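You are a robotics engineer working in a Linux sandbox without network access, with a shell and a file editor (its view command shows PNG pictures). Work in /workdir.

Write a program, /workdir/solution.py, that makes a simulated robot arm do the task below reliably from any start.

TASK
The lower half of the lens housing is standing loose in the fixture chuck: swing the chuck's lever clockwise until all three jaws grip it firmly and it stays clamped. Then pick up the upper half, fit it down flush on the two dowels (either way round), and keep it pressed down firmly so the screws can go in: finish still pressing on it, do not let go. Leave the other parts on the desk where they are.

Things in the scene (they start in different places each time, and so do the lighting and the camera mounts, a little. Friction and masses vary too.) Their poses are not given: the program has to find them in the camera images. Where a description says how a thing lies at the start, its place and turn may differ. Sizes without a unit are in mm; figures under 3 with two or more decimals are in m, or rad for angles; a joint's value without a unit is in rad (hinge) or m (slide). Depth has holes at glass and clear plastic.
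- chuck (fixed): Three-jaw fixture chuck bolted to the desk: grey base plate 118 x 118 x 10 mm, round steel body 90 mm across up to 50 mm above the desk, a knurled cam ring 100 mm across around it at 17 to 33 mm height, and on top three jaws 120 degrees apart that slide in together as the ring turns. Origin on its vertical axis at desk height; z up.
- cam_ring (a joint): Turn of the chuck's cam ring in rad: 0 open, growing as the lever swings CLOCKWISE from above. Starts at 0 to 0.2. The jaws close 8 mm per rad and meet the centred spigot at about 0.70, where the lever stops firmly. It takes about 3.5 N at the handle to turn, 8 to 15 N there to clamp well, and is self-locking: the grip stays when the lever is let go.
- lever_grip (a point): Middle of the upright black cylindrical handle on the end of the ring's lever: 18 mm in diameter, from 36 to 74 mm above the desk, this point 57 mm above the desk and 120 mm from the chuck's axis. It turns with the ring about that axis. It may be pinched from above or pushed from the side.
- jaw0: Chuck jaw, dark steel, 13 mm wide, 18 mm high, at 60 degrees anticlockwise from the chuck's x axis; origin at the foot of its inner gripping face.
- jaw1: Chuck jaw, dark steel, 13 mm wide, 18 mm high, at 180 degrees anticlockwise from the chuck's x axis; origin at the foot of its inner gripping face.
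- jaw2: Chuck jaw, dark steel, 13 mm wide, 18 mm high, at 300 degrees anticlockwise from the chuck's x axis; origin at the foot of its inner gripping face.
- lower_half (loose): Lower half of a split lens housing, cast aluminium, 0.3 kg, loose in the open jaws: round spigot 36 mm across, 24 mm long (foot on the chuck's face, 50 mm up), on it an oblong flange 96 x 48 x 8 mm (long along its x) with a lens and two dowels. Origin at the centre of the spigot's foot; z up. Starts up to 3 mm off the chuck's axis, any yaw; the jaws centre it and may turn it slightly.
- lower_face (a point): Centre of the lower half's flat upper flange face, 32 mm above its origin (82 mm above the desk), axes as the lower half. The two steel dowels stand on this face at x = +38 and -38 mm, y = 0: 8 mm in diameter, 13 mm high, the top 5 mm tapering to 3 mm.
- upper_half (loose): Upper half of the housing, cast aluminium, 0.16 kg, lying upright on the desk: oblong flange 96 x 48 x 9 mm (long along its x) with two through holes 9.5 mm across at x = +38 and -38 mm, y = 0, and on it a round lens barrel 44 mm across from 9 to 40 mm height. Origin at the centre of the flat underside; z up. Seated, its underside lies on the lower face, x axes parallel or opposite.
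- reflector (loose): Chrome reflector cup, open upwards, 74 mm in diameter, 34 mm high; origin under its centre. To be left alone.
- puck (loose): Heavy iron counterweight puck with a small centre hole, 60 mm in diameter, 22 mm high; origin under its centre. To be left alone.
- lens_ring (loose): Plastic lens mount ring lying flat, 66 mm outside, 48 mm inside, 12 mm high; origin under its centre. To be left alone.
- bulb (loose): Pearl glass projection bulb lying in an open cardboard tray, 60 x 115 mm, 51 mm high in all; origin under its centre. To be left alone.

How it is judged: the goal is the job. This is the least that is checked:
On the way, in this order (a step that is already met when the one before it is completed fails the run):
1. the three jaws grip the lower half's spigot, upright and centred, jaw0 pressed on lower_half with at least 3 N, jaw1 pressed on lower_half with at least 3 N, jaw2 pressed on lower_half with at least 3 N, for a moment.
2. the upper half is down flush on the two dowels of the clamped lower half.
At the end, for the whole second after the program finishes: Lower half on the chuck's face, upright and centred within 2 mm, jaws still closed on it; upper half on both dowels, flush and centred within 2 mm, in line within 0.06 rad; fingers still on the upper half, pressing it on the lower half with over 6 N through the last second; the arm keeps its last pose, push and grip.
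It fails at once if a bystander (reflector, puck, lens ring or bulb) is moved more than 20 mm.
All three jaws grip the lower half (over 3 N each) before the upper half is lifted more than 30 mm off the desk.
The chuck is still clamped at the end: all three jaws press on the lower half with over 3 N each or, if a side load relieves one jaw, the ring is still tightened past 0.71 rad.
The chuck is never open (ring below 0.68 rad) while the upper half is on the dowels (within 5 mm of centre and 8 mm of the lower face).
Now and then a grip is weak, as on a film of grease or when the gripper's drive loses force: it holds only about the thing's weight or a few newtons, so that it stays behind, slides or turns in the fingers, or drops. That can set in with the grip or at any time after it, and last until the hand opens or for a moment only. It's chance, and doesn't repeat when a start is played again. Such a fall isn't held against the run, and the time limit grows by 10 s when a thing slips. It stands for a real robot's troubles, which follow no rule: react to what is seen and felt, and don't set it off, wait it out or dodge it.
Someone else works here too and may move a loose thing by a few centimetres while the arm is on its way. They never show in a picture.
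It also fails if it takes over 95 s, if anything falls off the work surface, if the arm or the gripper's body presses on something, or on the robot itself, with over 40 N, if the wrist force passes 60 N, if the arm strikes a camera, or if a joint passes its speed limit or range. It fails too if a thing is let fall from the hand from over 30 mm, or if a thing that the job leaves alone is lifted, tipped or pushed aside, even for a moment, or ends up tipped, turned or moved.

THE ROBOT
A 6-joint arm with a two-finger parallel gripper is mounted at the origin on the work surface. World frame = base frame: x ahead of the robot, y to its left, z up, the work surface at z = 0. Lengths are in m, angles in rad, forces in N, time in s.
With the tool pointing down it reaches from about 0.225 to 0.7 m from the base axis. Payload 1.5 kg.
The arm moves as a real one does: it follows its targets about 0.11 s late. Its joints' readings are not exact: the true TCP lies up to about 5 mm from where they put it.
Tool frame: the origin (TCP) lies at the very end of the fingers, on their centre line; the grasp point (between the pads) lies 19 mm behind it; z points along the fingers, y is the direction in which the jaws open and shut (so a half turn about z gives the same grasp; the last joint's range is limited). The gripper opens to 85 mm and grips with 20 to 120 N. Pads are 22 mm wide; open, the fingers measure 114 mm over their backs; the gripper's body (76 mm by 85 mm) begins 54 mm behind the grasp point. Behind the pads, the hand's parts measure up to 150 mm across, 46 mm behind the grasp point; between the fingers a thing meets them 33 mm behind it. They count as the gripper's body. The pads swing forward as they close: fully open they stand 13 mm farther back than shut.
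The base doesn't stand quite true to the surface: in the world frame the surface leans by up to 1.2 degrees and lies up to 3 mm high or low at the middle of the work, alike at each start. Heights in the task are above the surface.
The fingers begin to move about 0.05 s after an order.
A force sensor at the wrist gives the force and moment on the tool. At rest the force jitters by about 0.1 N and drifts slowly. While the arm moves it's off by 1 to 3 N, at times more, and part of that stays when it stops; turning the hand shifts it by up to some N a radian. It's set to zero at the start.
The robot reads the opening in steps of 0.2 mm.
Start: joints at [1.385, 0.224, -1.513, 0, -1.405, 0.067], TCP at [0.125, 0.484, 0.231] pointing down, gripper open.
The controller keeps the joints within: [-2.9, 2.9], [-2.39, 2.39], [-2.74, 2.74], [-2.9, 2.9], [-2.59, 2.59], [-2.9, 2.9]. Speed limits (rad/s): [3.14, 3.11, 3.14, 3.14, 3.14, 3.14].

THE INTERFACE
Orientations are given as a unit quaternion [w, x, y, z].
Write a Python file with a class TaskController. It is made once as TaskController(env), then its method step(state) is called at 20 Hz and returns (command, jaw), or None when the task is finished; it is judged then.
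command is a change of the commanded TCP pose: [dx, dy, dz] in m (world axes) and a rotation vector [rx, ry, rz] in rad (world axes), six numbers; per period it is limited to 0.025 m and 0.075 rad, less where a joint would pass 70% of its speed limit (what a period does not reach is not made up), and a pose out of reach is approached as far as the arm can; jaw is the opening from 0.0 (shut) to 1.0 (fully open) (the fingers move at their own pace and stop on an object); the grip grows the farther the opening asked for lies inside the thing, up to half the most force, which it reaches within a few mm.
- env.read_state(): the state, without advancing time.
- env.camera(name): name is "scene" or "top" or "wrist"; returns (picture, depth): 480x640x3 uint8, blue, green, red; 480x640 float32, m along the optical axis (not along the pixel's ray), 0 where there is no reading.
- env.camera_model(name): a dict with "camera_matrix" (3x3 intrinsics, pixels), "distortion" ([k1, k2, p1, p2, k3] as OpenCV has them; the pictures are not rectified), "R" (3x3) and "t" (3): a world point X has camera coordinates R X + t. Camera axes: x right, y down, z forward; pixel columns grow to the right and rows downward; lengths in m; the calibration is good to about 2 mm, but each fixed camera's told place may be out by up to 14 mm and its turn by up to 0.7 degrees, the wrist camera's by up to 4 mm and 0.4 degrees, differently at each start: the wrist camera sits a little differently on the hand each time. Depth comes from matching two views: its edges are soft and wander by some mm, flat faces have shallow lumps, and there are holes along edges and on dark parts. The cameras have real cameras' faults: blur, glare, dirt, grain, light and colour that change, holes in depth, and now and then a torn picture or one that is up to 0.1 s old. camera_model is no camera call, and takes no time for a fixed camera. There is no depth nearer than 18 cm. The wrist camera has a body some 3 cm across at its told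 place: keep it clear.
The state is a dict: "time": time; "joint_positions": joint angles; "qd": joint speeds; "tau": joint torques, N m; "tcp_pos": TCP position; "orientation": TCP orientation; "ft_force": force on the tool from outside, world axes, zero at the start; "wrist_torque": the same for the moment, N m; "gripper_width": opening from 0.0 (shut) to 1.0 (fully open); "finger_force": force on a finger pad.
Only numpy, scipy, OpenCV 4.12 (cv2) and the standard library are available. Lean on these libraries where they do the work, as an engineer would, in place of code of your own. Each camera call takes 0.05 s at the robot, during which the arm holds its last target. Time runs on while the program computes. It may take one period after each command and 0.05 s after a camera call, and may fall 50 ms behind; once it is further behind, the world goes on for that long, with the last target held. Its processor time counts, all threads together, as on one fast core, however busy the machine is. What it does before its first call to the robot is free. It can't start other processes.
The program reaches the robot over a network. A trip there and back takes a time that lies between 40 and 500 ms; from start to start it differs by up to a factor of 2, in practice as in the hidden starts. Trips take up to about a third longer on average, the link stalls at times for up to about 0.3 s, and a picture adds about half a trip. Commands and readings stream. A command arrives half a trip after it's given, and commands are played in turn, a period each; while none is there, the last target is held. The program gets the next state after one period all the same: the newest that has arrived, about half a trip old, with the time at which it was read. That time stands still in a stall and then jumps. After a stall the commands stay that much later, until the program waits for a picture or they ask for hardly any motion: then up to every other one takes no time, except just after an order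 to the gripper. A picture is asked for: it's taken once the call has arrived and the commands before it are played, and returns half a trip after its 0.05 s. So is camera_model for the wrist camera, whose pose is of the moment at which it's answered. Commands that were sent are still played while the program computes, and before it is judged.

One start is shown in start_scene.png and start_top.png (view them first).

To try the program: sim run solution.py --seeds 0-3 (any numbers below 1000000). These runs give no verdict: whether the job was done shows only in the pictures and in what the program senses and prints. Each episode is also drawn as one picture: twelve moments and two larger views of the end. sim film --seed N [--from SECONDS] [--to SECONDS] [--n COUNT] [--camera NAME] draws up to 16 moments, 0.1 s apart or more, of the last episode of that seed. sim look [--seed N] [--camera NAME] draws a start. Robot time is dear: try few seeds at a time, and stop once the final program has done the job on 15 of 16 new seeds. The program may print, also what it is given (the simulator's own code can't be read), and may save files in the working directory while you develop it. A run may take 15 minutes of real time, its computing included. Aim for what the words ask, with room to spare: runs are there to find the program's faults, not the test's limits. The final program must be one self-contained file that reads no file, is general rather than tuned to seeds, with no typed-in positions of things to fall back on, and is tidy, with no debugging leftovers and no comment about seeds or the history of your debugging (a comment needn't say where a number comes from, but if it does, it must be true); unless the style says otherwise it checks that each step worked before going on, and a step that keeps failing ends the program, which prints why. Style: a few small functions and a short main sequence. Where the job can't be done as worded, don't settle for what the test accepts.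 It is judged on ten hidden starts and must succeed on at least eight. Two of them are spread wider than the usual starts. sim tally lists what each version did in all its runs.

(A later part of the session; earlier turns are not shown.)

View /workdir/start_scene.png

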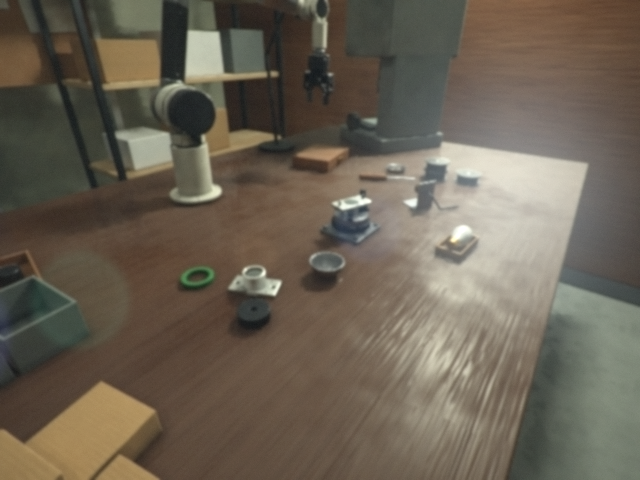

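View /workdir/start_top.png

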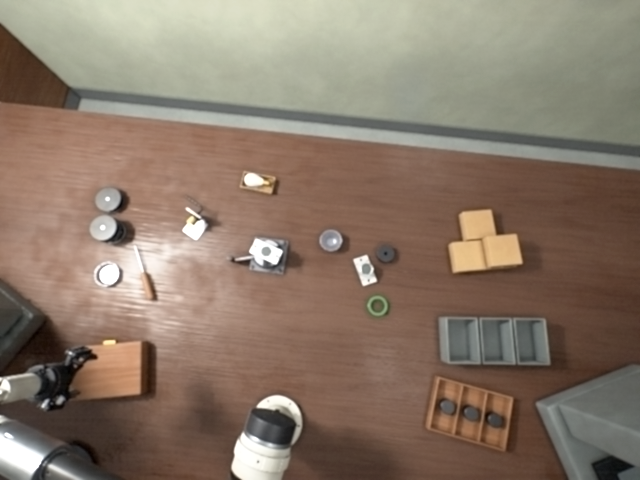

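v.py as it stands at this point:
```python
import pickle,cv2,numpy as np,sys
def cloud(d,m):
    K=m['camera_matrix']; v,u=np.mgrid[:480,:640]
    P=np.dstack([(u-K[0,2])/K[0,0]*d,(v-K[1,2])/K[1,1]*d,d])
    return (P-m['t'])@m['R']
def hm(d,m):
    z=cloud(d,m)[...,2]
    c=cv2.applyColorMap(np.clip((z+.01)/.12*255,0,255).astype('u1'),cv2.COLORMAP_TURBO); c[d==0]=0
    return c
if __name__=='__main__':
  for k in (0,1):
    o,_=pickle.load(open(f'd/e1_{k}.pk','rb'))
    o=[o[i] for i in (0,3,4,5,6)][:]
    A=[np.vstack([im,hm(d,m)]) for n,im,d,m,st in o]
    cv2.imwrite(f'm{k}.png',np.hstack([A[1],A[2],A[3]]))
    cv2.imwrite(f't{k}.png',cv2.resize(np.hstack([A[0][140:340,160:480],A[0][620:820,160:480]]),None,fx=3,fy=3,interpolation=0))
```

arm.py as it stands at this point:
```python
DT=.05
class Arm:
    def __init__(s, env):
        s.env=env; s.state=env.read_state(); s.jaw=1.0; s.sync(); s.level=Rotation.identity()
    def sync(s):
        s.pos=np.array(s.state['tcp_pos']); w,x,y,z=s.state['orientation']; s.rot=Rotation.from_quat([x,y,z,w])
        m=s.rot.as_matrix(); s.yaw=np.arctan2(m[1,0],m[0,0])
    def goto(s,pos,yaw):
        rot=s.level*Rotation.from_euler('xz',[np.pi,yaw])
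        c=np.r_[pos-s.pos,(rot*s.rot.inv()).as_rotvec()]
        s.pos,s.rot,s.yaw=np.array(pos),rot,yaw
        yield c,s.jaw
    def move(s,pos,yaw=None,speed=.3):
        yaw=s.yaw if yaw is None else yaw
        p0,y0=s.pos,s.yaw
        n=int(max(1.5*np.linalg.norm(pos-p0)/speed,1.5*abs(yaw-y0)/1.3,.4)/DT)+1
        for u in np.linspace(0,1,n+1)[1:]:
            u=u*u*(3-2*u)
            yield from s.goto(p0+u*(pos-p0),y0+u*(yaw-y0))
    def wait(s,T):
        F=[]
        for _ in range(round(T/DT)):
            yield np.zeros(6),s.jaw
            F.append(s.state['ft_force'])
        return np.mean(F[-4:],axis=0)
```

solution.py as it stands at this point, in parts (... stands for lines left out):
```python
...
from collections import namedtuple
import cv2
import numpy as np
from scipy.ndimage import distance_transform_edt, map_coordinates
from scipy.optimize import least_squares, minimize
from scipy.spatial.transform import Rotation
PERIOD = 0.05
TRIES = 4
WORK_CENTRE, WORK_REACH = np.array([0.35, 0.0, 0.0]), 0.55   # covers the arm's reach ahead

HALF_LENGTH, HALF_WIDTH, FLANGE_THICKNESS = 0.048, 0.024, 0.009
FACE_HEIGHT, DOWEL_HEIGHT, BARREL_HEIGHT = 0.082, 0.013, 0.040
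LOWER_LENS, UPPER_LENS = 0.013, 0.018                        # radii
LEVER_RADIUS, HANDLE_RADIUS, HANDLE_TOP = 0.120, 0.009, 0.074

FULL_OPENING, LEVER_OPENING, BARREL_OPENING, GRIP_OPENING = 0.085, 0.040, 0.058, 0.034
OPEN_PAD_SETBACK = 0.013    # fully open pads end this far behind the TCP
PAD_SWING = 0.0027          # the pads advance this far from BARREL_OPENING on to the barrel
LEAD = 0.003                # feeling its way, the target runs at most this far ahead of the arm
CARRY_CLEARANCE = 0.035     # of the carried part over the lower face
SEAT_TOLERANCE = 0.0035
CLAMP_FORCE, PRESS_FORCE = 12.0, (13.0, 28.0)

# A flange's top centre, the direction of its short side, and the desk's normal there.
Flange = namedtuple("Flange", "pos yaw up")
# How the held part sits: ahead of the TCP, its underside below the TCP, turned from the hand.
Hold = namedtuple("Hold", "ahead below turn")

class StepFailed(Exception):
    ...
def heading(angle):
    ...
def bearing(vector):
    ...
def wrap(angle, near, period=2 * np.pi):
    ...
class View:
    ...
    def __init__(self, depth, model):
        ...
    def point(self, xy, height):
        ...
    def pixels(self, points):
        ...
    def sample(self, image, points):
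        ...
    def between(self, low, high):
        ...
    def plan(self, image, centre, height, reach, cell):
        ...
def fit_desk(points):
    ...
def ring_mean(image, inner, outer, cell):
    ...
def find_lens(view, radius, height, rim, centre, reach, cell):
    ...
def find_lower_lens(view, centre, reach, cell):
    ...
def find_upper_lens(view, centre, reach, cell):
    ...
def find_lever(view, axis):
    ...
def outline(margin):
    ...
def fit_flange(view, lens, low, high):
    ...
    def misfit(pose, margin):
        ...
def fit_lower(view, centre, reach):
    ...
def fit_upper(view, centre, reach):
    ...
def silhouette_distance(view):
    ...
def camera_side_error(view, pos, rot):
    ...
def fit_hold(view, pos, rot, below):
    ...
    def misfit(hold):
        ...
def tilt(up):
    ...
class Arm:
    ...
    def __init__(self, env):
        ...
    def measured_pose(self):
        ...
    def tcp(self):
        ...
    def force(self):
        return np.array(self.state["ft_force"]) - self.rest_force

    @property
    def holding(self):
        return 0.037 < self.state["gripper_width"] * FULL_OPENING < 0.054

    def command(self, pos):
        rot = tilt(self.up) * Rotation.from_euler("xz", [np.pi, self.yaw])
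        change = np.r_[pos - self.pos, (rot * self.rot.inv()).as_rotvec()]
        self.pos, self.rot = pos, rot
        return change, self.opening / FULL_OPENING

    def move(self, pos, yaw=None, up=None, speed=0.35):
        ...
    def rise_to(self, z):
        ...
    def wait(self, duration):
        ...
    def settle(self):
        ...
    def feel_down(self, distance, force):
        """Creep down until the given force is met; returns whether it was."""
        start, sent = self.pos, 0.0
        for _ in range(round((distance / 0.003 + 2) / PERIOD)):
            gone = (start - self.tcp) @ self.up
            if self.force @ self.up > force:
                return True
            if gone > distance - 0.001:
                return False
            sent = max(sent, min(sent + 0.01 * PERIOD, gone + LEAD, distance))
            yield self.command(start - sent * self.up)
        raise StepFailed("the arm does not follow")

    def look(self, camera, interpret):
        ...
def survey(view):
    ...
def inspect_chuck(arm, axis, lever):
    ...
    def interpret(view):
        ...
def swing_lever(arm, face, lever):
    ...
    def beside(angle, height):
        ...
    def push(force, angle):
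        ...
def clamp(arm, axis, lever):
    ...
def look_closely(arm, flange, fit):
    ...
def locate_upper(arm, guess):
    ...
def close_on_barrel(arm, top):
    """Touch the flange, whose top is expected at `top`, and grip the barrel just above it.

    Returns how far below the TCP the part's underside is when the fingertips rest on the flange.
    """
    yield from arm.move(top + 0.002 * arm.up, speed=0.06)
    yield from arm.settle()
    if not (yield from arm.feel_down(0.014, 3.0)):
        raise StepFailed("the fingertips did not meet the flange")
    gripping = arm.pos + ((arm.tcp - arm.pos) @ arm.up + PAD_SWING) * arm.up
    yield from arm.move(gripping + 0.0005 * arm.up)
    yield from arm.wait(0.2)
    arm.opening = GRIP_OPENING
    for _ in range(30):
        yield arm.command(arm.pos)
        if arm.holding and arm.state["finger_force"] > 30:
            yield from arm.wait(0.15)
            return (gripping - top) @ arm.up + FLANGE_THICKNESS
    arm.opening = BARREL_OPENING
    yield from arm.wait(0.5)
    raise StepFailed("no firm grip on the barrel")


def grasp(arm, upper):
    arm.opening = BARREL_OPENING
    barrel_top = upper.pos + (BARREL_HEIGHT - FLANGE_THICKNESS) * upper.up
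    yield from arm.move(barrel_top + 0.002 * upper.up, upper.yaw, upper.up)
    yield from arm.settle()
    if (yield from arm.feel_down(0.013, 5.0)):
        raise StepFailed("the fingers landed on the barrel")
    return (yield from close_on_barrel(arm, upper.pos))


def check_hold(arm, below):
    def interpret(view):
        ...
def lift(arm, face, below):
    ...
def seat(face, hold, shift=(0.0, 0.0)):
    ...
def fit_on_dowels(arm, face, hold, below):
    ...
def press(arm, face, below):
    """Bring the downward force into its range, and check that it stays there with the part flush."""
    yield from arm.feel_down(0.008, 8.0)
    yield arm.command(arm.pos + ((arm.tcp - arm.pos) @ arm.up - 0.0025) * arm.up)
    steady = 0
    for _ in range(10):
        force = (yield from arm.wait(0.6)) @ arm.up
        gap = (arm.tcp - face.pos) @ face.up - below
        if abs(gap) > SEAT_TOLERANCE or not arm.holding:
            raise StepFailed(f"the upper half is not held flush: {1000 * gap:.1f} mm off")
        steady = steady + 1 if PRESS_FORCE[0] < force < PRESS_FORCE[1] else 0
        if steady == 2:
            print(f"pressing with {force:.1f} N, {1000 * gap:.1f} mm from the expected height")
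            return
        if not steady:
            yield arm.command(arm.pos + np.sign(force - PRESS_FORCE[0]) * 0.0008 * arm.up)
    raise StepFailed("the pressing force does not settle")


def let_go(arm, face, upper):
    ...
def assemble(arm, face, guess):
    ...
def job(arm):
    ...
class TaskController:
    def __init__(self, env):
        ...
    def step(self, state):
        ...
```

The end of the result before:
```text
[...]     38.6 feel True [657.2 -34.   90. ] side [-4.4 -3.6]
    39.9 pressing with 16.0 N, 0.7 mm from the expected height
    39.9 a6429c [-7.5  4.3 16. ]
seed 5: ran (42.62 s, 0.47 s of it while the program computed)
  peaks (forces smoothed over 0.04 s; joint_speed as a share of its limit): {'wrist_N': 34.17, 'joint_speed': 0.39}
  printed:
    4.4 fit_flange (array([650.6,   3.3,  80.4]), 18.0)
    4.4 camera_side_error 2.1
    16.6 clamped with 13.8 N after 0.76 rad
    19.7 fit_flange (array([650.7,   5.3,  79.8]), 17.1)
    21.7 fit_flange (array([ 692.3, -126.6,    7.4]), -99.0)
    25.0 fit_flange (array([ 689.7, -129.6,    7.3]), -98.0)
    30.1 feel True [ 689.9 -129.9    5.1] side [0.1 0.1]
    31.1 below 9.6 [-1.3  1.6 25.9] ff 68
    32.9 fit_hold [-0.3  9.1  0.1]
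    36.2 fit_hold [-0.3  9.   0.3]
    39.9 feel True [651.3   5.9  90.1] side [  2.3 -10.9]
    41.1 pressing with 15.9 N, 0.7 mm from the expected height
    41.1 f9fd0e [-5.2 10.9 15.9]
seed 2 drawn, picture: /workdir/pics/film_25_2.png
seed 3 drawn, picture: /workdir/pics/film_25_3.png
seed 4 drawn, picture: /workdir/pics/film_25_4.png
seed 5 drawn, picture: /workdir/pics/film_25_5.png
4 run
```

```bash
cd /workdir; cat > lg.py <<'E'
import pickle,sys,numpy as np
np.set_printoptions(precision=1,suppress=True,linewidth=200)
R=pickle.load(open(f'd/r_{sys.argv[1]}.pk','rb')); a,b,k=map(float,sys.argv[2:5])
for p,o,s in [l for l in R['log'] if a<l[2]['time']<b][::int(k)]: print('%.2f'%s['time'],p*1e3,s['tcp_pos']*1e3,s['ft_force'],np.round(s['wrist_torque'],2).tolist(),o,'%.1f %.0f'%(s['gripper_width']*85,s['finger_force']))
E
python3 lg.py 123ce6 32.4 34.6 1; echo; python3 lg.py f9fd0e 36.2 42 3
python3 - <<'E'
import pickle,cv2,numpy as np
from v import hm
T=[]
for h in ('f9fd0e','a6429c'):
    R=pickle.load(open(f'd/r_{h}.pk','rb'))
    T.append(np.hstack([x for i in (2,-1) for x in (R['pics'][i][1][:400,130:610],hm(*R['pics'][i][2:4])[:400,130:610])]))
cv2.imwrite('m0.png',np.vstack(T))
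E
```

View /workdir/m0.png

View /workdir/pics/film_25_5.png

```text
32.42 [403.8 -62.3   2.5] [403.9 -62.3   4.6] [ 0.2 -0.8  0.1] [-0.02, 0.01, -0.01] 0.058 58.0 0
32.47 [403.8 -62.3   2. ] [403.8 -62.3   4.5] [ 0.2 -0.6 -0. ] [-0.01, 0.01, 0.0] 0.058 58.0 0
32.52 [403.8 -62.3   1.5] [403.9 -62.3   4.5] [ 0.3 -0.8 -0.2] [-0.01, 0.0, -0.0] 0.058 58.0 0
32.54 [403.8 -62.3   1.5] [404.  -62.3   4.4] [ 0.2 -0.8 -0.2] [-0.01, -0.0, -0.01] 0.058 58.0 0
32.59 [403.8 -62.3   1.4] [404.1 -62.3   4.2] [ 0.4 -1.  -0.2] [-0.01, 0.0, -0.0] 0.058 58.0 0
32.66 [403.8 -62.3   1.2] [404.2 -62.3   3.8] [ 0.5 -0.8 -0.1] [-0.01, -0.0, -0.01] 0.058 58.0 0
32.71 [403.8 -62.3   0.8] [404.2 -62.3   3.5] [ 0.2 -0.5  1.6] [-0.04, 0.04, -0.01] 0.058 58.0 1
32.77 [403.8 -62.3   0.5] [404.3 -62.3   3.3] [-2.8 -0.5 16.4] [-0.37, 0.24, -0.08] 0.058 58.0 8
32.81 [403.8 -62.3   1.1] [404.3 -62.4   3.3] [-4.4 -0.5 20.5] [-0.46, 0.4, -0.11] 0.058 58.0 10
32.83 [403.8 -62.3   2.6] [404.4 -62.4   3.2] [-5.2 -0.4 22.9] [-0.49, 0.52, -0.12] 0.058 58.0 12
32.88 [403.8 -62.3   4.4] [404.4 -62.4   3.2] [-5.9 -0.3 26.7] [-0.5, 0.63, -0.12] 0.058 58.0 13
32.93 [403.8 -62.3   5.9] [404.4 -62.4   3.2] [-6.2 -0.3 27.2] [-0.48, 0.7, -0.12] 0.058 58.0 14
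32.98 [403.8 -62.2   6.5] [404.4 -62.4   3.2] [-6.8 -0.3 27.5] [-0.47, 0.81, -0.11] 0.058 58.0 14
33.00 [403.8 -62.2   6.5] [404.4 -62.4   3.2] [-7.  -0.4 27.9] [-0.48, 0.86, -0.12] 0.058 58.0 14
33.04 [403.8 -62.2   6.5] [404.4 -62.4   3.2] [-7.9 -0.1 32.6] [-0.44, 1.0, -0.12] 0.058 58.0 16
33.17 [403.8 -62.2   6.5] [404.4 -62.4   3.1] [-8.7  0.5 40.9] [-0.36, 1.15, -0.12] 0.058 58.0 20
33.23 [403.8 -62.2   6.5] [404.4 -62.4   3.1] [-8.6  0.5 40.8] [-0.37, 1.13, -0.12] 0.058 58.0 20
33.27 [403.8 -62.2   6.5] [404.4 -62.4   3.1] [-8.2  0.1 36.6] [-0.4, 1.07, -0.13] 0.034 58.0 18
33.28 [403.8 -62.2   6.5] [404.4 -62.4   3.2] [-8.  -0.  33.8] [-0.41, 1.04, -0.12] 0.034 58.0 17
33.31 [403.8 -62.2   6.5] [404.4 -62.4   3.2] [-7.1 -0.6 24.2] [-0.46, 0.89, -0.12] 0.034 58.0 12
33.36 [403.8 -62.2   6.5] [404.3 -62.3   3.4] [-2.5 -0.8  9.9] [-0.2, 0.34, -0.07] 0.034 58.0 5
33.46 [403.8 -62.2   6.5] [404.2 -62.3   3.4] [-0.4 -0.7  4.5] [-0.09, 0.04, -0.02] 0.034 58.0 2
33.48 [403.8 -62.2   6.5] [404.2 -62.3   3.5] [-0.2 -0.6  4.5] [-0.1, 0.0, -0.02] 0.034 58.0 2
33.52 [403.8 -62.2   6.5] [404.2 -62.3   3.5] [ 0.7 -0.7  4.4] [-0.07, -0.12, -0.0] 0.034 58.0 2
33.60 [403.8 -62.2   6.5] [405.5 -63.1   5. ] [ 9.1 -8.7 35. ] [-1.13, -0.62, 0.02] 0.034 48.9 18
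33.65 [403.8 -62.2   6.5] [405.1 -62.8   6.1] [-0.2  5.1 34.6] [1.05, 0.54, -0.02] 0.034 42.6 75
33.72 [403.8 -62.2   6.5] [405.1 -62.8   6.2] [ 3.6  3.  20.5] [0.61, -0.63, -0.01] 0.034 42.5 71
33.77 [403.8 -62.2   6.5] [405.1 -62.8   6.2] [ 3.5  2.9 20.3] [0.61, -0.64, -0.0] 0.034 42.5 71
33.82 [403.8 -62.2   6.5] [405.1 -62.8   6.2] [ 3.6  3.  20.2] [0.61, -0.64, -0.01] 0.034 42.5 71
33.86 [403.8 -62.2   7.3] [405.1 -62.8   6.2] [ 3.7  3.  20.4] [0.6, -0.63, 0.0] 0.034 42.5 71
33.89 [403.8 -62.2   9.5] [405.1 -62.8   6.2] [ 3.5  2.9 20.2] [0.6, -0.64, 0.0] 0.034 42.5 71
33.94 [403.8 -62.2  13.1] [405.1 -62.8   6.2] [ 3.6  3.  20.4] [0.6, -0.63, 0.0] 0.034 42.5 71
34.02 [403.9 -62.2  17.8] [405.1 -62.8   6.2] [ 3.6  2.9 20.2] [0.6, -0.64, 0.0] 0.034 42.5 71
34.07 [403.9 -62.2  23.4] [405.1 -62.8   6.2] [ 3.6  2.8 20.3] [0.61, -0.64, 0.0] 0.034 42.5 71
34.12 [403.9 -62.2  30. ] [405.1 -62.8   6.2] [ 3.6  2.9 20.3] [0.61, -0.63, 0.0] 0.034 42.5 71
34.16 [403.9 -62.2  37.2] [405.1 -62.8   6.2] [ 3.7  2.9 20.2] [0.61, -0.64, 0.01] 0.034 42.5 71
34.21 [403.9 -62.2  44.9] [405.1 -62.8   6.2] [ 4.8  2.6 15.1] [0.55, -0.77, 0.01] 0.034 42.5 71
34.27 [403.9 -62.2  53.1] [404.3 -62.7   6.7] [ 1.2 -0.9 -2.4] [-0.01, -0.06, -0.0] 0.034 42.5 71
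34.32 [403.9 -62.1  61.4] [402.4 -62.6   8.5] [ 1.4 -1.1 -3.1] [-0.01, -0.03, -0.0] 0.034 42.5 71
34.35 [403.9 -62.1  69.9] [401.2 -62.6  10.6] [ 0.3 -1.2 -3. ] [-0.01, 0.01, -0.0] 0.034 42.5 71
34.40 [404.  -62.1  78.2] [399.7 -62.5  15.2] [-0.5 -1.4 -3.6] [-0.01, 0.02, 0.0] 0.034 42.5 71
34.46 [404.  -62.1  86.4] [399.2 -62.4  22.5] [-0.2 -0.6 -2.1] [-0.01, 0.02, -0.01] 0.034 42.5 71
34.51 [404.  -62.1  94.1] [400.  -62.5  30. ] [ 0.2  0.1 -1.3] [-0.01, -0.03, -0.01] 0.034 42.5 71
34.57 [404.  -62.1 101.3] [400.7 -62.6  39.1] [ 1.1 -1.4 -2.1] [-0.01, 0.0, -0.01] 0.034 42.5 71

36.32 [650.7   6.2 123.3] [650.7   5.9 123.9] [ 2.6 -0.5 -1.4] [-0.02, -0.16, -0.06] 0.034 42.5 67
36.41 [650.8   5.9 116.4] [650.7   5.8 123.8] [ 2.6 -0.5 -1.5] [-0.03, -0.15, -0.05] 0.034 42.5 67
36.61 [650.8   5.6 108.1] [651.    5.2 123.2] [ 2.4 -0.9 -1.1] [-0.03, -0.15, -0.05] 0.034 42.5 67
36.75 [650.9   5.5 105.8] [651.6   5.1 120. ] [ 2.1 -0.6 -1.8] [-0.03, -0.13, -0.04] 0.034 42.5 67
36.90 [650.9   5.5 105.8] [651.6   5.1 112. ] [ 2.  -0.7 -1.5] [-0.02, -0.14, -0.04] 0.034 42.5 67
37.04 [650.9   5.5 105.8] [650.9   5.1 106.7] [ 2.3 -0.7 -1.8] [-0.03, -0.14, -0.04] 0.034 42.5 67
37.19 [650.9   5.5 105.8] [650.9   5.1 106.2] [ 2.4 -0.5 -1.5] [-0.02, -0.15, -0.05] 0.034 42.5 67
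37.19 [650.9   5.5 104.8] [650.9   5.1 106.2] [ 2.4 -0.5 -1.5] [-0.02, -0.15, -0.05] 0.034 42.5 67
37.52 [650.9   5.5 103.3] [650.8   5.1 105.7] [ 2.5 -0.5 -1.4] [-0.03, -0.14, -0.03] 0.034 42.5 67
37.65 [650.9   5.5 102.7] [650.8   5.1 105.6] [ 2.4 -0.5 -1.4] [-0.03, -0.15, -0.04] 0.034 42.5 67
37.82 [650.9   5.5 102.2] [651.5   5.1 104.8] [ 2.6 -0.5 -1.1] [-0.03, -0.17, -0.04] 0.034 42.5 67
37.94 [650.9   5.5 100.8] [651.1   5.1 103.2] [ 2.4 -0.5 -1.8] [-0.02, -0.15, -0.04] 0.034 42.5 67
38.11 [650.9   5.5  99.3] [651.    5.1 102.1] [ 2.5 -0.4 -1.5] [-0.01, -0.15, -0.04] 0.034 42.5 67
38.24 [650.9   5.5  98.5] [651.    5.1 101. ] [ 2.3 -0.7 -1.1] [-0.03, -0.14, -0.04] 0.034 42.5 67
38.42 [650.9   5.5  97. ] [651.    5.1  99.4] [ 2.4  0.8 -0.4] [0.29, -0.11, -0.04] 0.034 42.5 67
38.54 [650.9   5.5  96. ] [651.1   5.2  98.9] [1.7 2.2 0.9] [0.64, -0.01, -0.06] 0.034 42.5 67
38.69 [650.9   5.5  95.2] [651.2   5.4  97.8] [1.1 6.2 1.6] [1.38, 0.11, -0.06] 0.034 42.5 67
38.85 [650.9   5.5  93.8] [651.    5.5  96.1] [1.5 9.1 0.4] [1.93, 0.01, -0.06] 0.034 42.5 67
39.01 [650.9   5.5  92.9] [651.1   5.5  95.4] [1.6 9.8 1.1] [2.02, 0.04, -0.07] 0.034 42.5 67
39.12 [650.9   5.5  91.5] [651.1   5.5  94.4] [1.4 9.5 1.4] [2.08, 0.04, -0.07] 0.034 42.5 67
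39.31 [651.    5.5  90.4] [651.1   5.5  93. ] [ 1.7 10.2  1.2] [2.13, 0.03, -0.07] 0.034 42.5 67
39.46 [651.    5.5  89.3] [651.2   5.5  91.9] [ 1.4 10.4  1.3] [2.22, 0.03, -0.06] 0.034 42.5 67
39.58 [651.    5.5  88.4] [651.2   5.5  91. ] [ 1.6 10.9  1.5] [2.24, 0.06, -0.06] 0.034 42.5 67
39.76 [651.    5.4  87.6] [651.3   5.7  90.5] [-0.3 11.6  6.8] [2.63, 0.45, -0.06] 0.034 42.5 67
39.91 [651.    5.4  87.6] [651.3   5.9  90.1] [-1.5 10.1 10.3] [2.45, 0.7, -0.06] 0.034 42.5 67
40.05 [651.    5.4  87.6] [651.3   5.9  90.1] [-2.3 10.3 12.5] [2.58, 0.89, -0.04] 0.034 42.5 67
40.21 [651.    5.4  87.6] [651.3   5.9  90.1] [-2.7 10.4 14. ] [2.65, 1.01, -0.04] 0.034 42.5 67
40.33 [651.    5.4  87.6] [651.3   5.9  90.1] [-2.8 10.4 14.3] [2.65, 1.01, -0.04] 0.034 42.5 67
40.51 [651.    5.4  87.6] [651.3   5.9  90.1] [-2.8 10.4 14.3] [2.65, 1.01, -0.04] 0.034 42.5 67
40.65 [651.    5.4  87.6] [651.3   5.9  90.1] [-2.7 10.4 14.3] [2.65, 1.02, -0.04] 0.034 42.5 67
40.80 [651.    5.4  87.6] [651.3   5.9  90.1] [-2.8 10.4 14.3] [2.65, 1.02, -0.04] 0.034 42.5 67
40.96 [651.    5.4  87.6] [651.3   5.9  90.1] [-2.7 10.3 14.3] [2.66, 1.01, -0.04] 0.034 42.5 67
41.12 [651.    5.4  87.6] [651.3   5.9  90.1] [-2.7 10.4 14.4] [2.65, 1.01, -0.03] 0.034 42.5 67
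```

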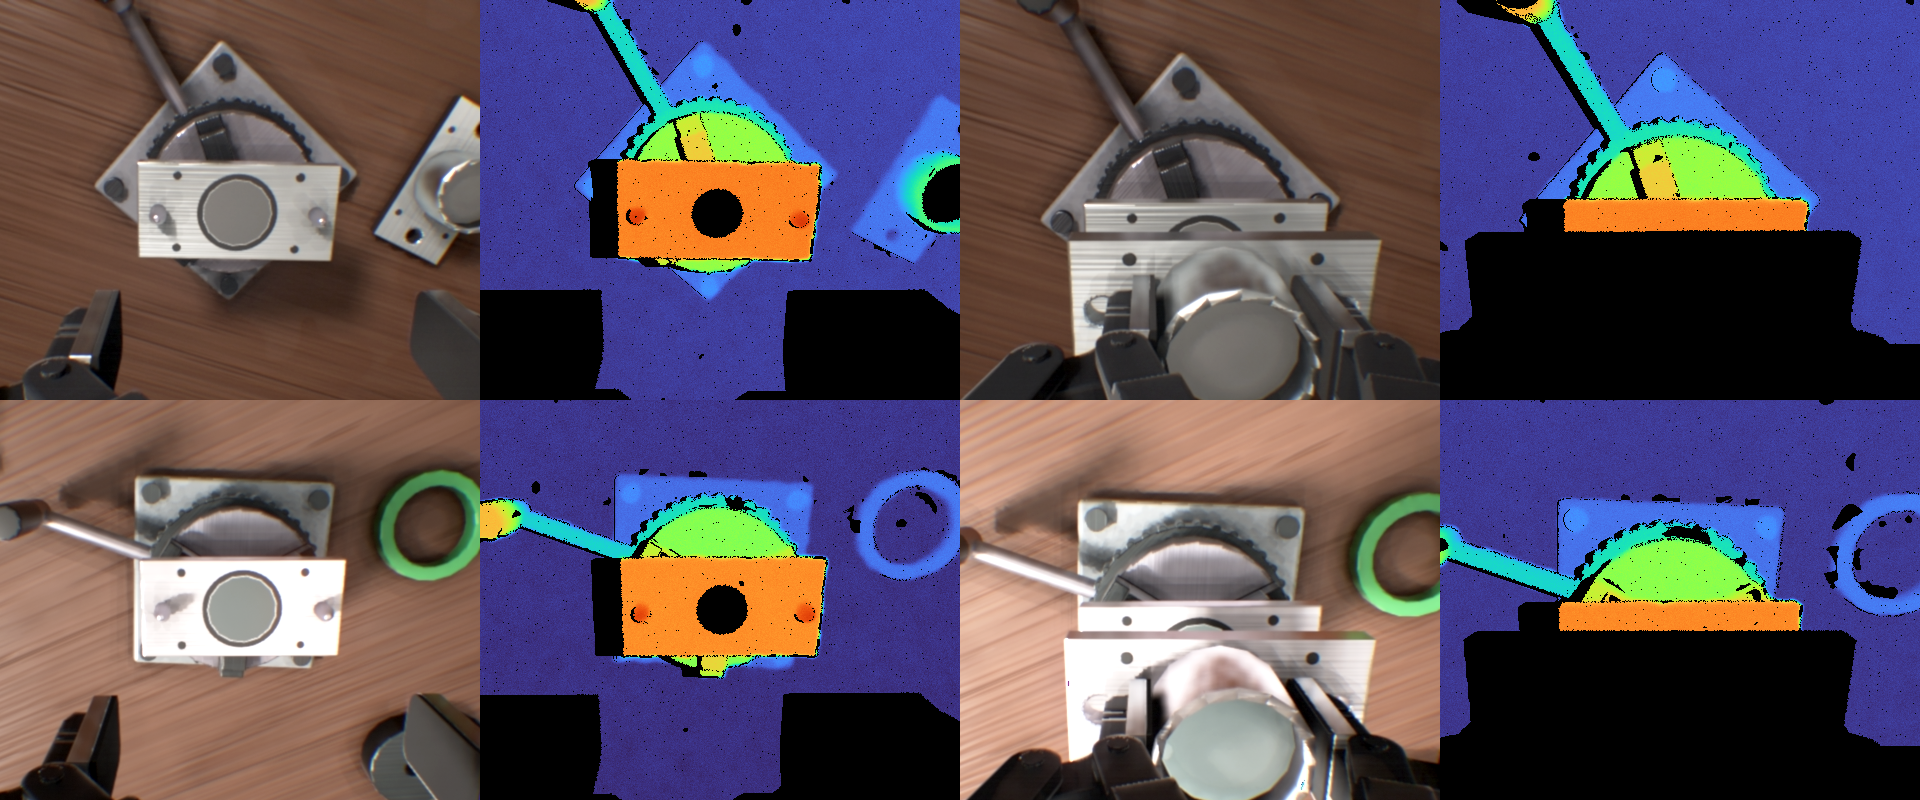

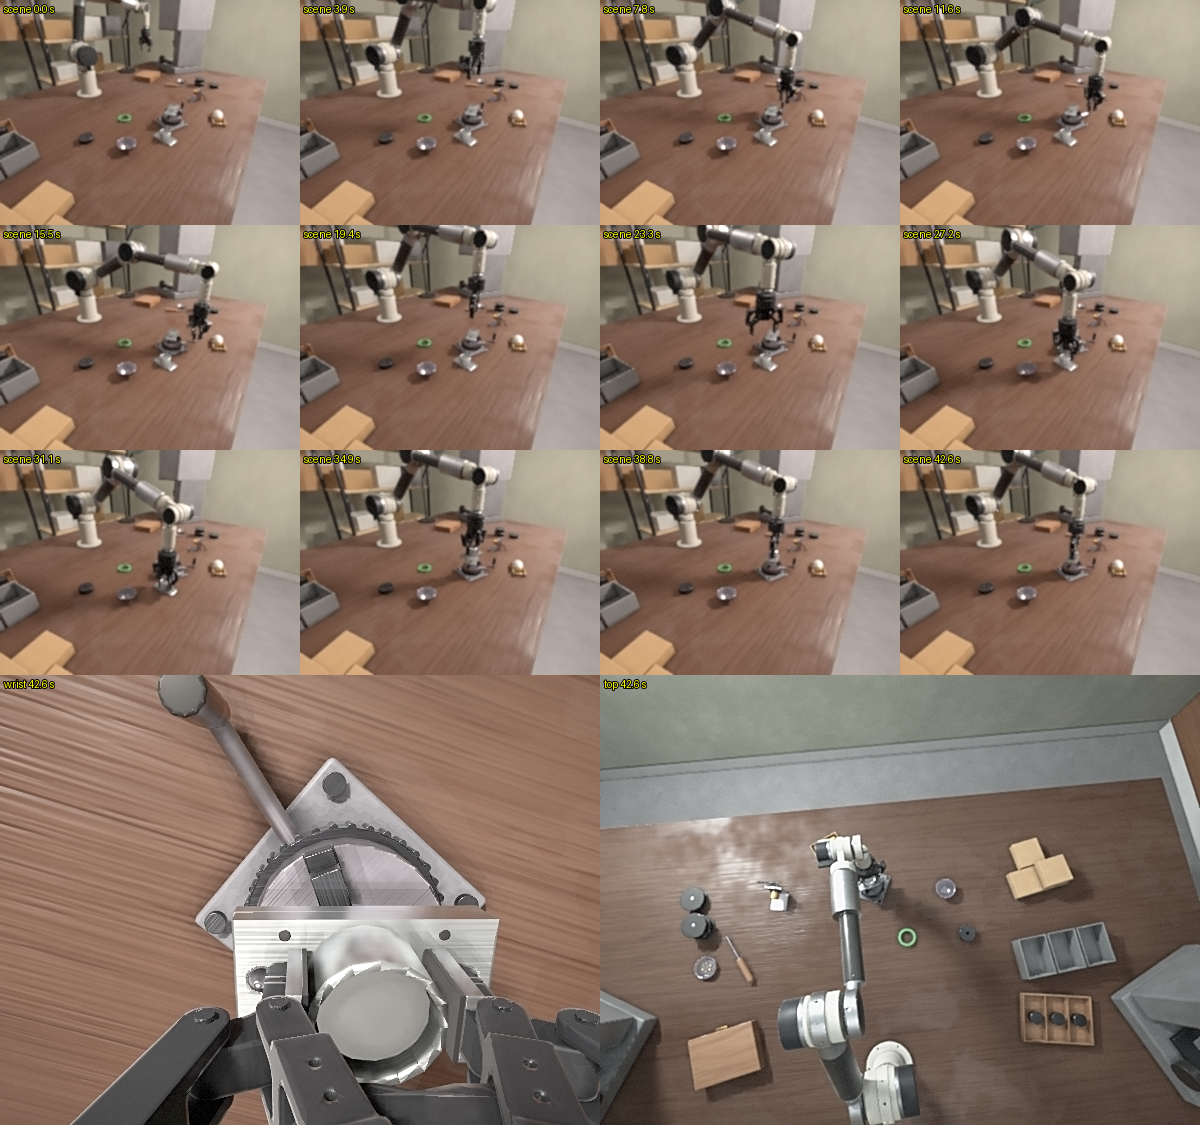

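```bash
cd /workdir; python3 - <<'E'
s=open('solution.py').read()
def rep(a,b):
    global s
    assert s.count(a)==1,a
    s=s.replace(a,b)
rep('''FULL_OPENING, LEVER_OPENING, BARREL_OPENING, GRIP_OPENING = 0.085, 0.040, 0.058, 0.034
''','''FULL_OPENING, LEVER_OPENING = 0.085, 0.040
CLEAR_OPENING, LOOSE_OPENING, GRIP_OPENING = 0.058, 0.048, 0.034   # round the barrel
''')
rep('''PAD_SWING = 0.0027          # the pads advance this far from BARREL_OPENING on to the barrel
LEAD = 0.003                # feeling its way, the target runs at most this far ahead of the arm
''','''PAD_SWING = 0.0009          # the pads advance this far from LOOSE_OPENING on to the barrel
''')
rep("CLAMP_FORCE, PRESS_FORCE = 12.0,","CLAMP_FORCE, PRESS_FORCE = 11.0,")
rep('''    def command(self, pos):''','''    @property
    def lead(self):
        """How far the target may run ahead of the arm in contact; it is stiffer near its base."""
        return 0.0045 * np.hypot(*self.pos[:2])

    def side_load(self, force):
        """The level part of a force, less what the sensor may be off by."""
        side = force - (force @ self.up) * self.up
        return side * (1 - 2.5 / max(np.linalg.norm(side), 2.5))

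    def command(self, pos):''')
rep('''"""Creep down until the given force is met; returns whether it was."""''','''"""Creep down, giving way sideways, until the given force is met; returns whether it was."""''')
rep("distance / 0.003 + 2","distance / 0.002 + 2")
rep('''gone + LEAD, distance))
''','''gone + self.lead, distance))
            start = start + 0.00012 * PERIOD * self.side_load(self.force)
''')
rep('''    yield from arm.move(top + 0.002 * arm.up, speed=0.06)
''','''    arm.opening = LOOSE_OPENING
    yield from arm.move(top + 0.004 * arm.up, speed=0.06)
''')
rep("feel_down(0.014, 3.0)","feel_down(0.014, 2.5)")
rep('''    yield from arm.move(gripping + 0.0005 * arm.up)
    yield from arm.wait(0.2)
''','''    yield arm.command(gripping + 0.0005 * arm.up)
    yield from arm.wait(0.5)
''')
rep('''    arm.opening = BARREL_OPENING
    yield from arm.wait(0.5)
    raise''','''    arm.opening = CLEAR_OPENING
    raise''')
rep('''            arm.opening = BARREL_OPENING
            yield from arm.wait(0.3)
''','''            arm.opening = LOOSE_OPENING
            yield arm.command(arm.tcp)
            yield from arm.wait(0.4)
''')
s=s.replace("BARREL_OPENING","CLEAR_OPENING")
rep("@ arm.up - 0.0025) * arm.up)","@ arm.up - 0.9 * arm.lead) * arm.up)")
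rep('''        force = (yield from arm.wait(0.6)) @ arm.up
''','''        load = yield from arm.wait(0.6)
        force = load @ arm.up
''')
rep('''        if not steady:
            yield arm.command(arm.pos + np.sign(force - PRESS_FORCE[0]) * 0.0008 * arm.up)
''','''        ease = 0 if steady else np.sign(force - PRESS_FORCE[0]) * 0.3 * arm.lead
        yield arm.command(arm.pos + ease * arm.up + 0.00005 * arm.side_load(load))
''')
open('solution.py','w').write(s)
E
cat solution.py wrap.py > dbg.py; sim run dbg.py --seeds 6-13
```

```text
seed 6: ran (46.11 s, 0.47 s of it while the program computed)
  peaks (forces smoothed over 0.04 s; joint_speed as a share of its limit): {'wrist_N': 30.93, 'joint_speed': 0.35}
  printed:
    3.8 fit_flange (array([475.6, 118.2,  83.2]), -8.8)
    3.8 camera_side_error 1.7
    15.1 clamped with 13.6 N after 0.59 rad
    19.4 fit_flange (array([472.8, 116. ,  82.1]), -9.2)
    22.5 fit_flange (array([ 629. , -245.5,   10.4]), 2.8)
    24.4 fit_flange (array([ 629.5, -245.2,   10.8]), 2.8)
    31.6 feel True [ 629.7 -245.2    6.5] side [-0.3  0.1]
    32.7 below 5.6 [-2.1  0.8 24.1] ff 70
    34.8 fit_hold [0.2 3.5 0. ]
    38.4 fit_hold [0.2 3.3 0.2]
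    43.2 feel True [473.5 117.8  89. ] side [ 2.3 -5.6]
    44.5 pressing with 21.2 N, 1.2 mm from the expected height
    44.5 804768 [-2.2  3.3 21.2]
seed 7: ran (46.22 s, 0.47 s of it while the program computed)
  peaks (forces smoothed over 0.04 s; joint_speed as a share of its limit): {'wrist_N': 31.32, 'joint_speed': 0.37}
  printed:
    3.9 fit_flange (array([575.9, 160.5,  82.6]), -24.7)
    3.9 camera_side_error -0.4
    16.3 clamped with 14.6 N after 0.74 rad
    20.7 fit_flange (array([580.6, 158.9,  82. ]), -25.0)
    23.7 fit_flange (array([ 585.5, -211.5,    8.5]), 5.3)
    25.7 fit_flange (array([ 587.4, -211.3,    8.8]), 5.4)
    32.6 feel True [ 587.6 -211.5    6.3] side [ 0.  -0.1]
    33.7 below 7.3 [-1.1  1.8 26.4] ff 75
    35.8 fit_hold [-0.6  5.8 -0.5]
    39.1 fit_hold [-0.6  5.8 -0.5]
    43.3 feel True [581.3 159.1  89.8] side [-6.1 -6.7]
    44.6 pressing with 16.8 N, 0.5 mm from the expected height
    44.6 a27685 [-7.7  8.3 16.6]
seed 8: ran (41.71 s, 0.44 s of it while the program computed)
  peaks (forces smoothed over 0.04 s; joint_speed as a share of its limit): {'wrist_N': 45.67, 'joint_speed': 0.41}; upsets: ['upper_half was moved 16 mm at 18.5 s']
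  printed:
    3.8 fit_flange (array([594.6, 202.3,  85.1]), 54.2)
    3.8 camera_side_error -0.6
    13.5 clamped with 24.3 N after 0.55 rad
    16.6 fit_flange (array([595.6, 201.5,  84.3]), 54.1)
    19.6 fit_flange (array([ 425.8, -141.6,   10. ]), -57.1)
    22.2 fit_flange (array([ 425.6, -138.6,    7.9]), -57.1)
    28.4 feel True [ 425.6 -138.7    5.4] side [0.2 0.1]
    29.4 below 7.4 [-2.8  1.2 32.4] ff 62
    31.4 fit_hold [0.8 5.6 0. ]
    34.6 fit_hold [0.9 5.5 0. ]
    38.8 feel True [595.6 200.5  90. ] side [ 0.  -0.3]
    40.2 pressing with 15.9 N, -1.7 mm from the expected height
    40.2 3067e4 [-5.4  0.1 15.9]
seed 9: ran (46.55 s, 0.47 s of it while the program computed)
  peaks (forces smoothed over 0.04 s; joint_speed as a share of its limit): {'wrist_N': 32.31, 'joint_speed': 0.44}; upsets: ['upper_half was moved 22 mm at 22.7 s']
  printed:
    4.9 fit_flange (array([663.5, -83. ,  82.7]), 3.9)
    4.9 camera_side_error 2.3
    17.3 clamped with 13.8 N after 0.64 rad
    21.1 fit_flange (array([661.9, -79.7,  83.1]), 3.4)
    23.9 fit_flange (array([ 499.7, -365.6,    8.1]), -107.0)
    27.3 fit_flange (array([ 497.1, -367.3,    7.6]), -107.0)
    33.2 feel True [ 497.  -367.5    5.3] side [ 0.2 -0.4]
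    34.3 below 7.6 [ 1.7  4.9 25.8] ff 68
    36.4 fit_hold [-2.5  5.4 -0.4]
    39.7 fit_hold [-2.5  5.5 -0.4]
    43.7 feel True [664.4 -79.7  89.9] side [-3.3 -3.8]
    45.0 pressing with 24.8 N, -0.9 mm from the expected height
    45.0 45a7ef [-9.2  5.8 24.7]
seed 10: ran (45.8 s, 0.46 s of it while the program computed)
  peaks (forces smoothed over 0.04 s; joint_speed as a share of its limit): {'wrist_N': 28.21, 'joint_speed': 0.4}
  printed:
    4.2 fit_flange (array([505.6,   7.7,  80. ]), 88.2)
    4.2 camera_side_error -1.3
    17.2 clamped with 13.9 N after 0.71 rad
    20.6 fit_flange (array([507.4,   2. ,  78.9]), 88.3)
    23.5 fit_flange (array([ 627.4, -342.9,    7.6]), -30.8)
    25.6 fit_flange (array([ 627.4, -340.7,    4.1]), -30.7)
    31.3 feel True [ 627.7 -341.6    6.2] side [-0.1 -0.2]
    32.4 below 11.9 [ 1.2  2.7 24.6] ff 66
    34.6 fit_hold [-0.5  9.8  0. ]
    38.2 fit_hold [-0.5  9.8  0. ]
    42.9 feel True [508.5   2.9  89. ] side [1.9 5.2]
    44.2 pressing with 22.5 N, -1.9 mm from the expected height
    44.2 4edf59 [-1.1  2.5 22.4]
seed 11: ran (42.71 s, 0.46 s of it while the program computed)
  peaks (forces smoothed over 0.04 s; joint_speed as a share of its limit): {'wrist_N': 30.34, 'joint_speed': 0.4}
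  printed:
    3.9 fit_flange (array([501.3,  29.3,  81.6]), 14.6)
    3.9 camera_side_error 2.1
    16.9 clamped with 13.7 N after 0.77 rad
    20.4 fit_flange (array([498. ,  32.3,  79.9]), 14.6)
    22.8 fit_flange (array([ 634.3, -199.8,    9.2]), -58.2)
    25.2 fit_flange (array([ 636.1, -195.4,    8.5]), -58.6)
    30.4 feel True [ 636.5 -196.     6.6] side [-0.1  0.2]
    31.4 below 8.0 [-1.9 -3.2 25.3] ff 71
    33.4 fit_hold [-1.7  8.1 -0. ]
    35.9 fit_hold [-1.6  8.1  0. ]
    39.9 feel True [499.6  33.6  89. ] side [ 0.7 -6.1]
    41.2 pressing with 18.6 N, 1.0 mm from the expected height
    41.2 7689e5 [-4.2  5.1 18.5]
seed 12: ran (44.81 s, 0.39 s of it while the program computed)
  peaks (forces smoothed over 0.04 s; joint_speed as a share of its limit): {'wrist_N': 42.52, 'joint_speed': 0.36}
  printed:
    3.5 fit_flange (array([476.5, 142.4,  83.2]), -13.0)
    3.5 camera_side_error 0.2
    15.3 clamped with 13.2 N after 0.70 rad
    18.9 fit_flange (array([477.6, 139.9,  82.4]), -13.0)
    21.8 fit_flange (array([ 390.9, -271. ,    8.6]), 9.7)
    23.6 fit_flange (array([ 390.8, -269.3,    8.8]), 10.3)
    31.0 feel True [ 391.2 -269.4    4.7] side [-0.1 -0.1]
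    32.1 below 5.8 [ 3.7  7.4 26.3] ff 73
    34.0 fit_hold [ 0.1  3.8 -0. ]
    37.5 fit_hold [0.1 3.9 0. ]
    42.0 feel True [477.8 140.9  89.1] side [-1.8 -6.2]
    43.3 pressing with 19.8 N, 0.8 mm from the expected height
    43.3 c633d5 [-5.5  4.5 19.9]
seed 13: ran (47.13 s, 0.44 s of it while the program computed)
  peaks (forces smoothed over 0.04 s; joint_speed as a share of its limit): {'wrist_N': 31.9, 'joint_speed': 0.37}; upsets: ['upper_half was moved 32 mm at 22.5 s']
  printed:
    4.0 fit_flange (array([584.3, 125.9,  85.3]), 2.8)
    4.0 camera_side_error 2.6
    17.2 clamped with 13.6 N after 0.77 rad
    21.0 fit_flange (array([582.7, 127.3,  84. ]), 3.8)
    24.0 fit_flange (array([ 502.1, -287.3,   11.1]), -74.6)
    26.7 fit_flange (array([ 500.2, -287.6,    9.7]), -74.6)
    33.3 feel True [ 500.1 -288.5    5.6] side [-0.2 -0.2]
    34.4 below 5.8 [ 3.4  4.6 24.9] ff 67
    36.4 fit_hold [-1.8  4.5 -0.6]
    40.1 fit_hold [-1.8  4.6 -0.7]
    44.2 feel True [584.  127.9  89.8] side [-3.5 -8.1]
    45.5 pressing with 24.3 N, -0.1 mm from the expected height
    45.5 52d303 [-10.4   8.6  24.2]
seed 6 drawn, picture: /workdir/pics/film_33_6.png
seed 7 drawn, picture: /workdir/pics/film_33_7.png
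seed 8 drawn, picture: /workdir/pics/film_33_8.png
seed 9 drawn, picture: /workdir/pics/film_33_9.png
seed 10 drawn, picture: /workdir/pics/film_33_10.png
seed 11 drawn, picture: /workdir/pics/film_33_11.png
seed 12 drawn, picture: /workdir/pics/film_33_12.png
seed 13 drawn, picture: /workdir/pics/film_33_13.png
8 run
```

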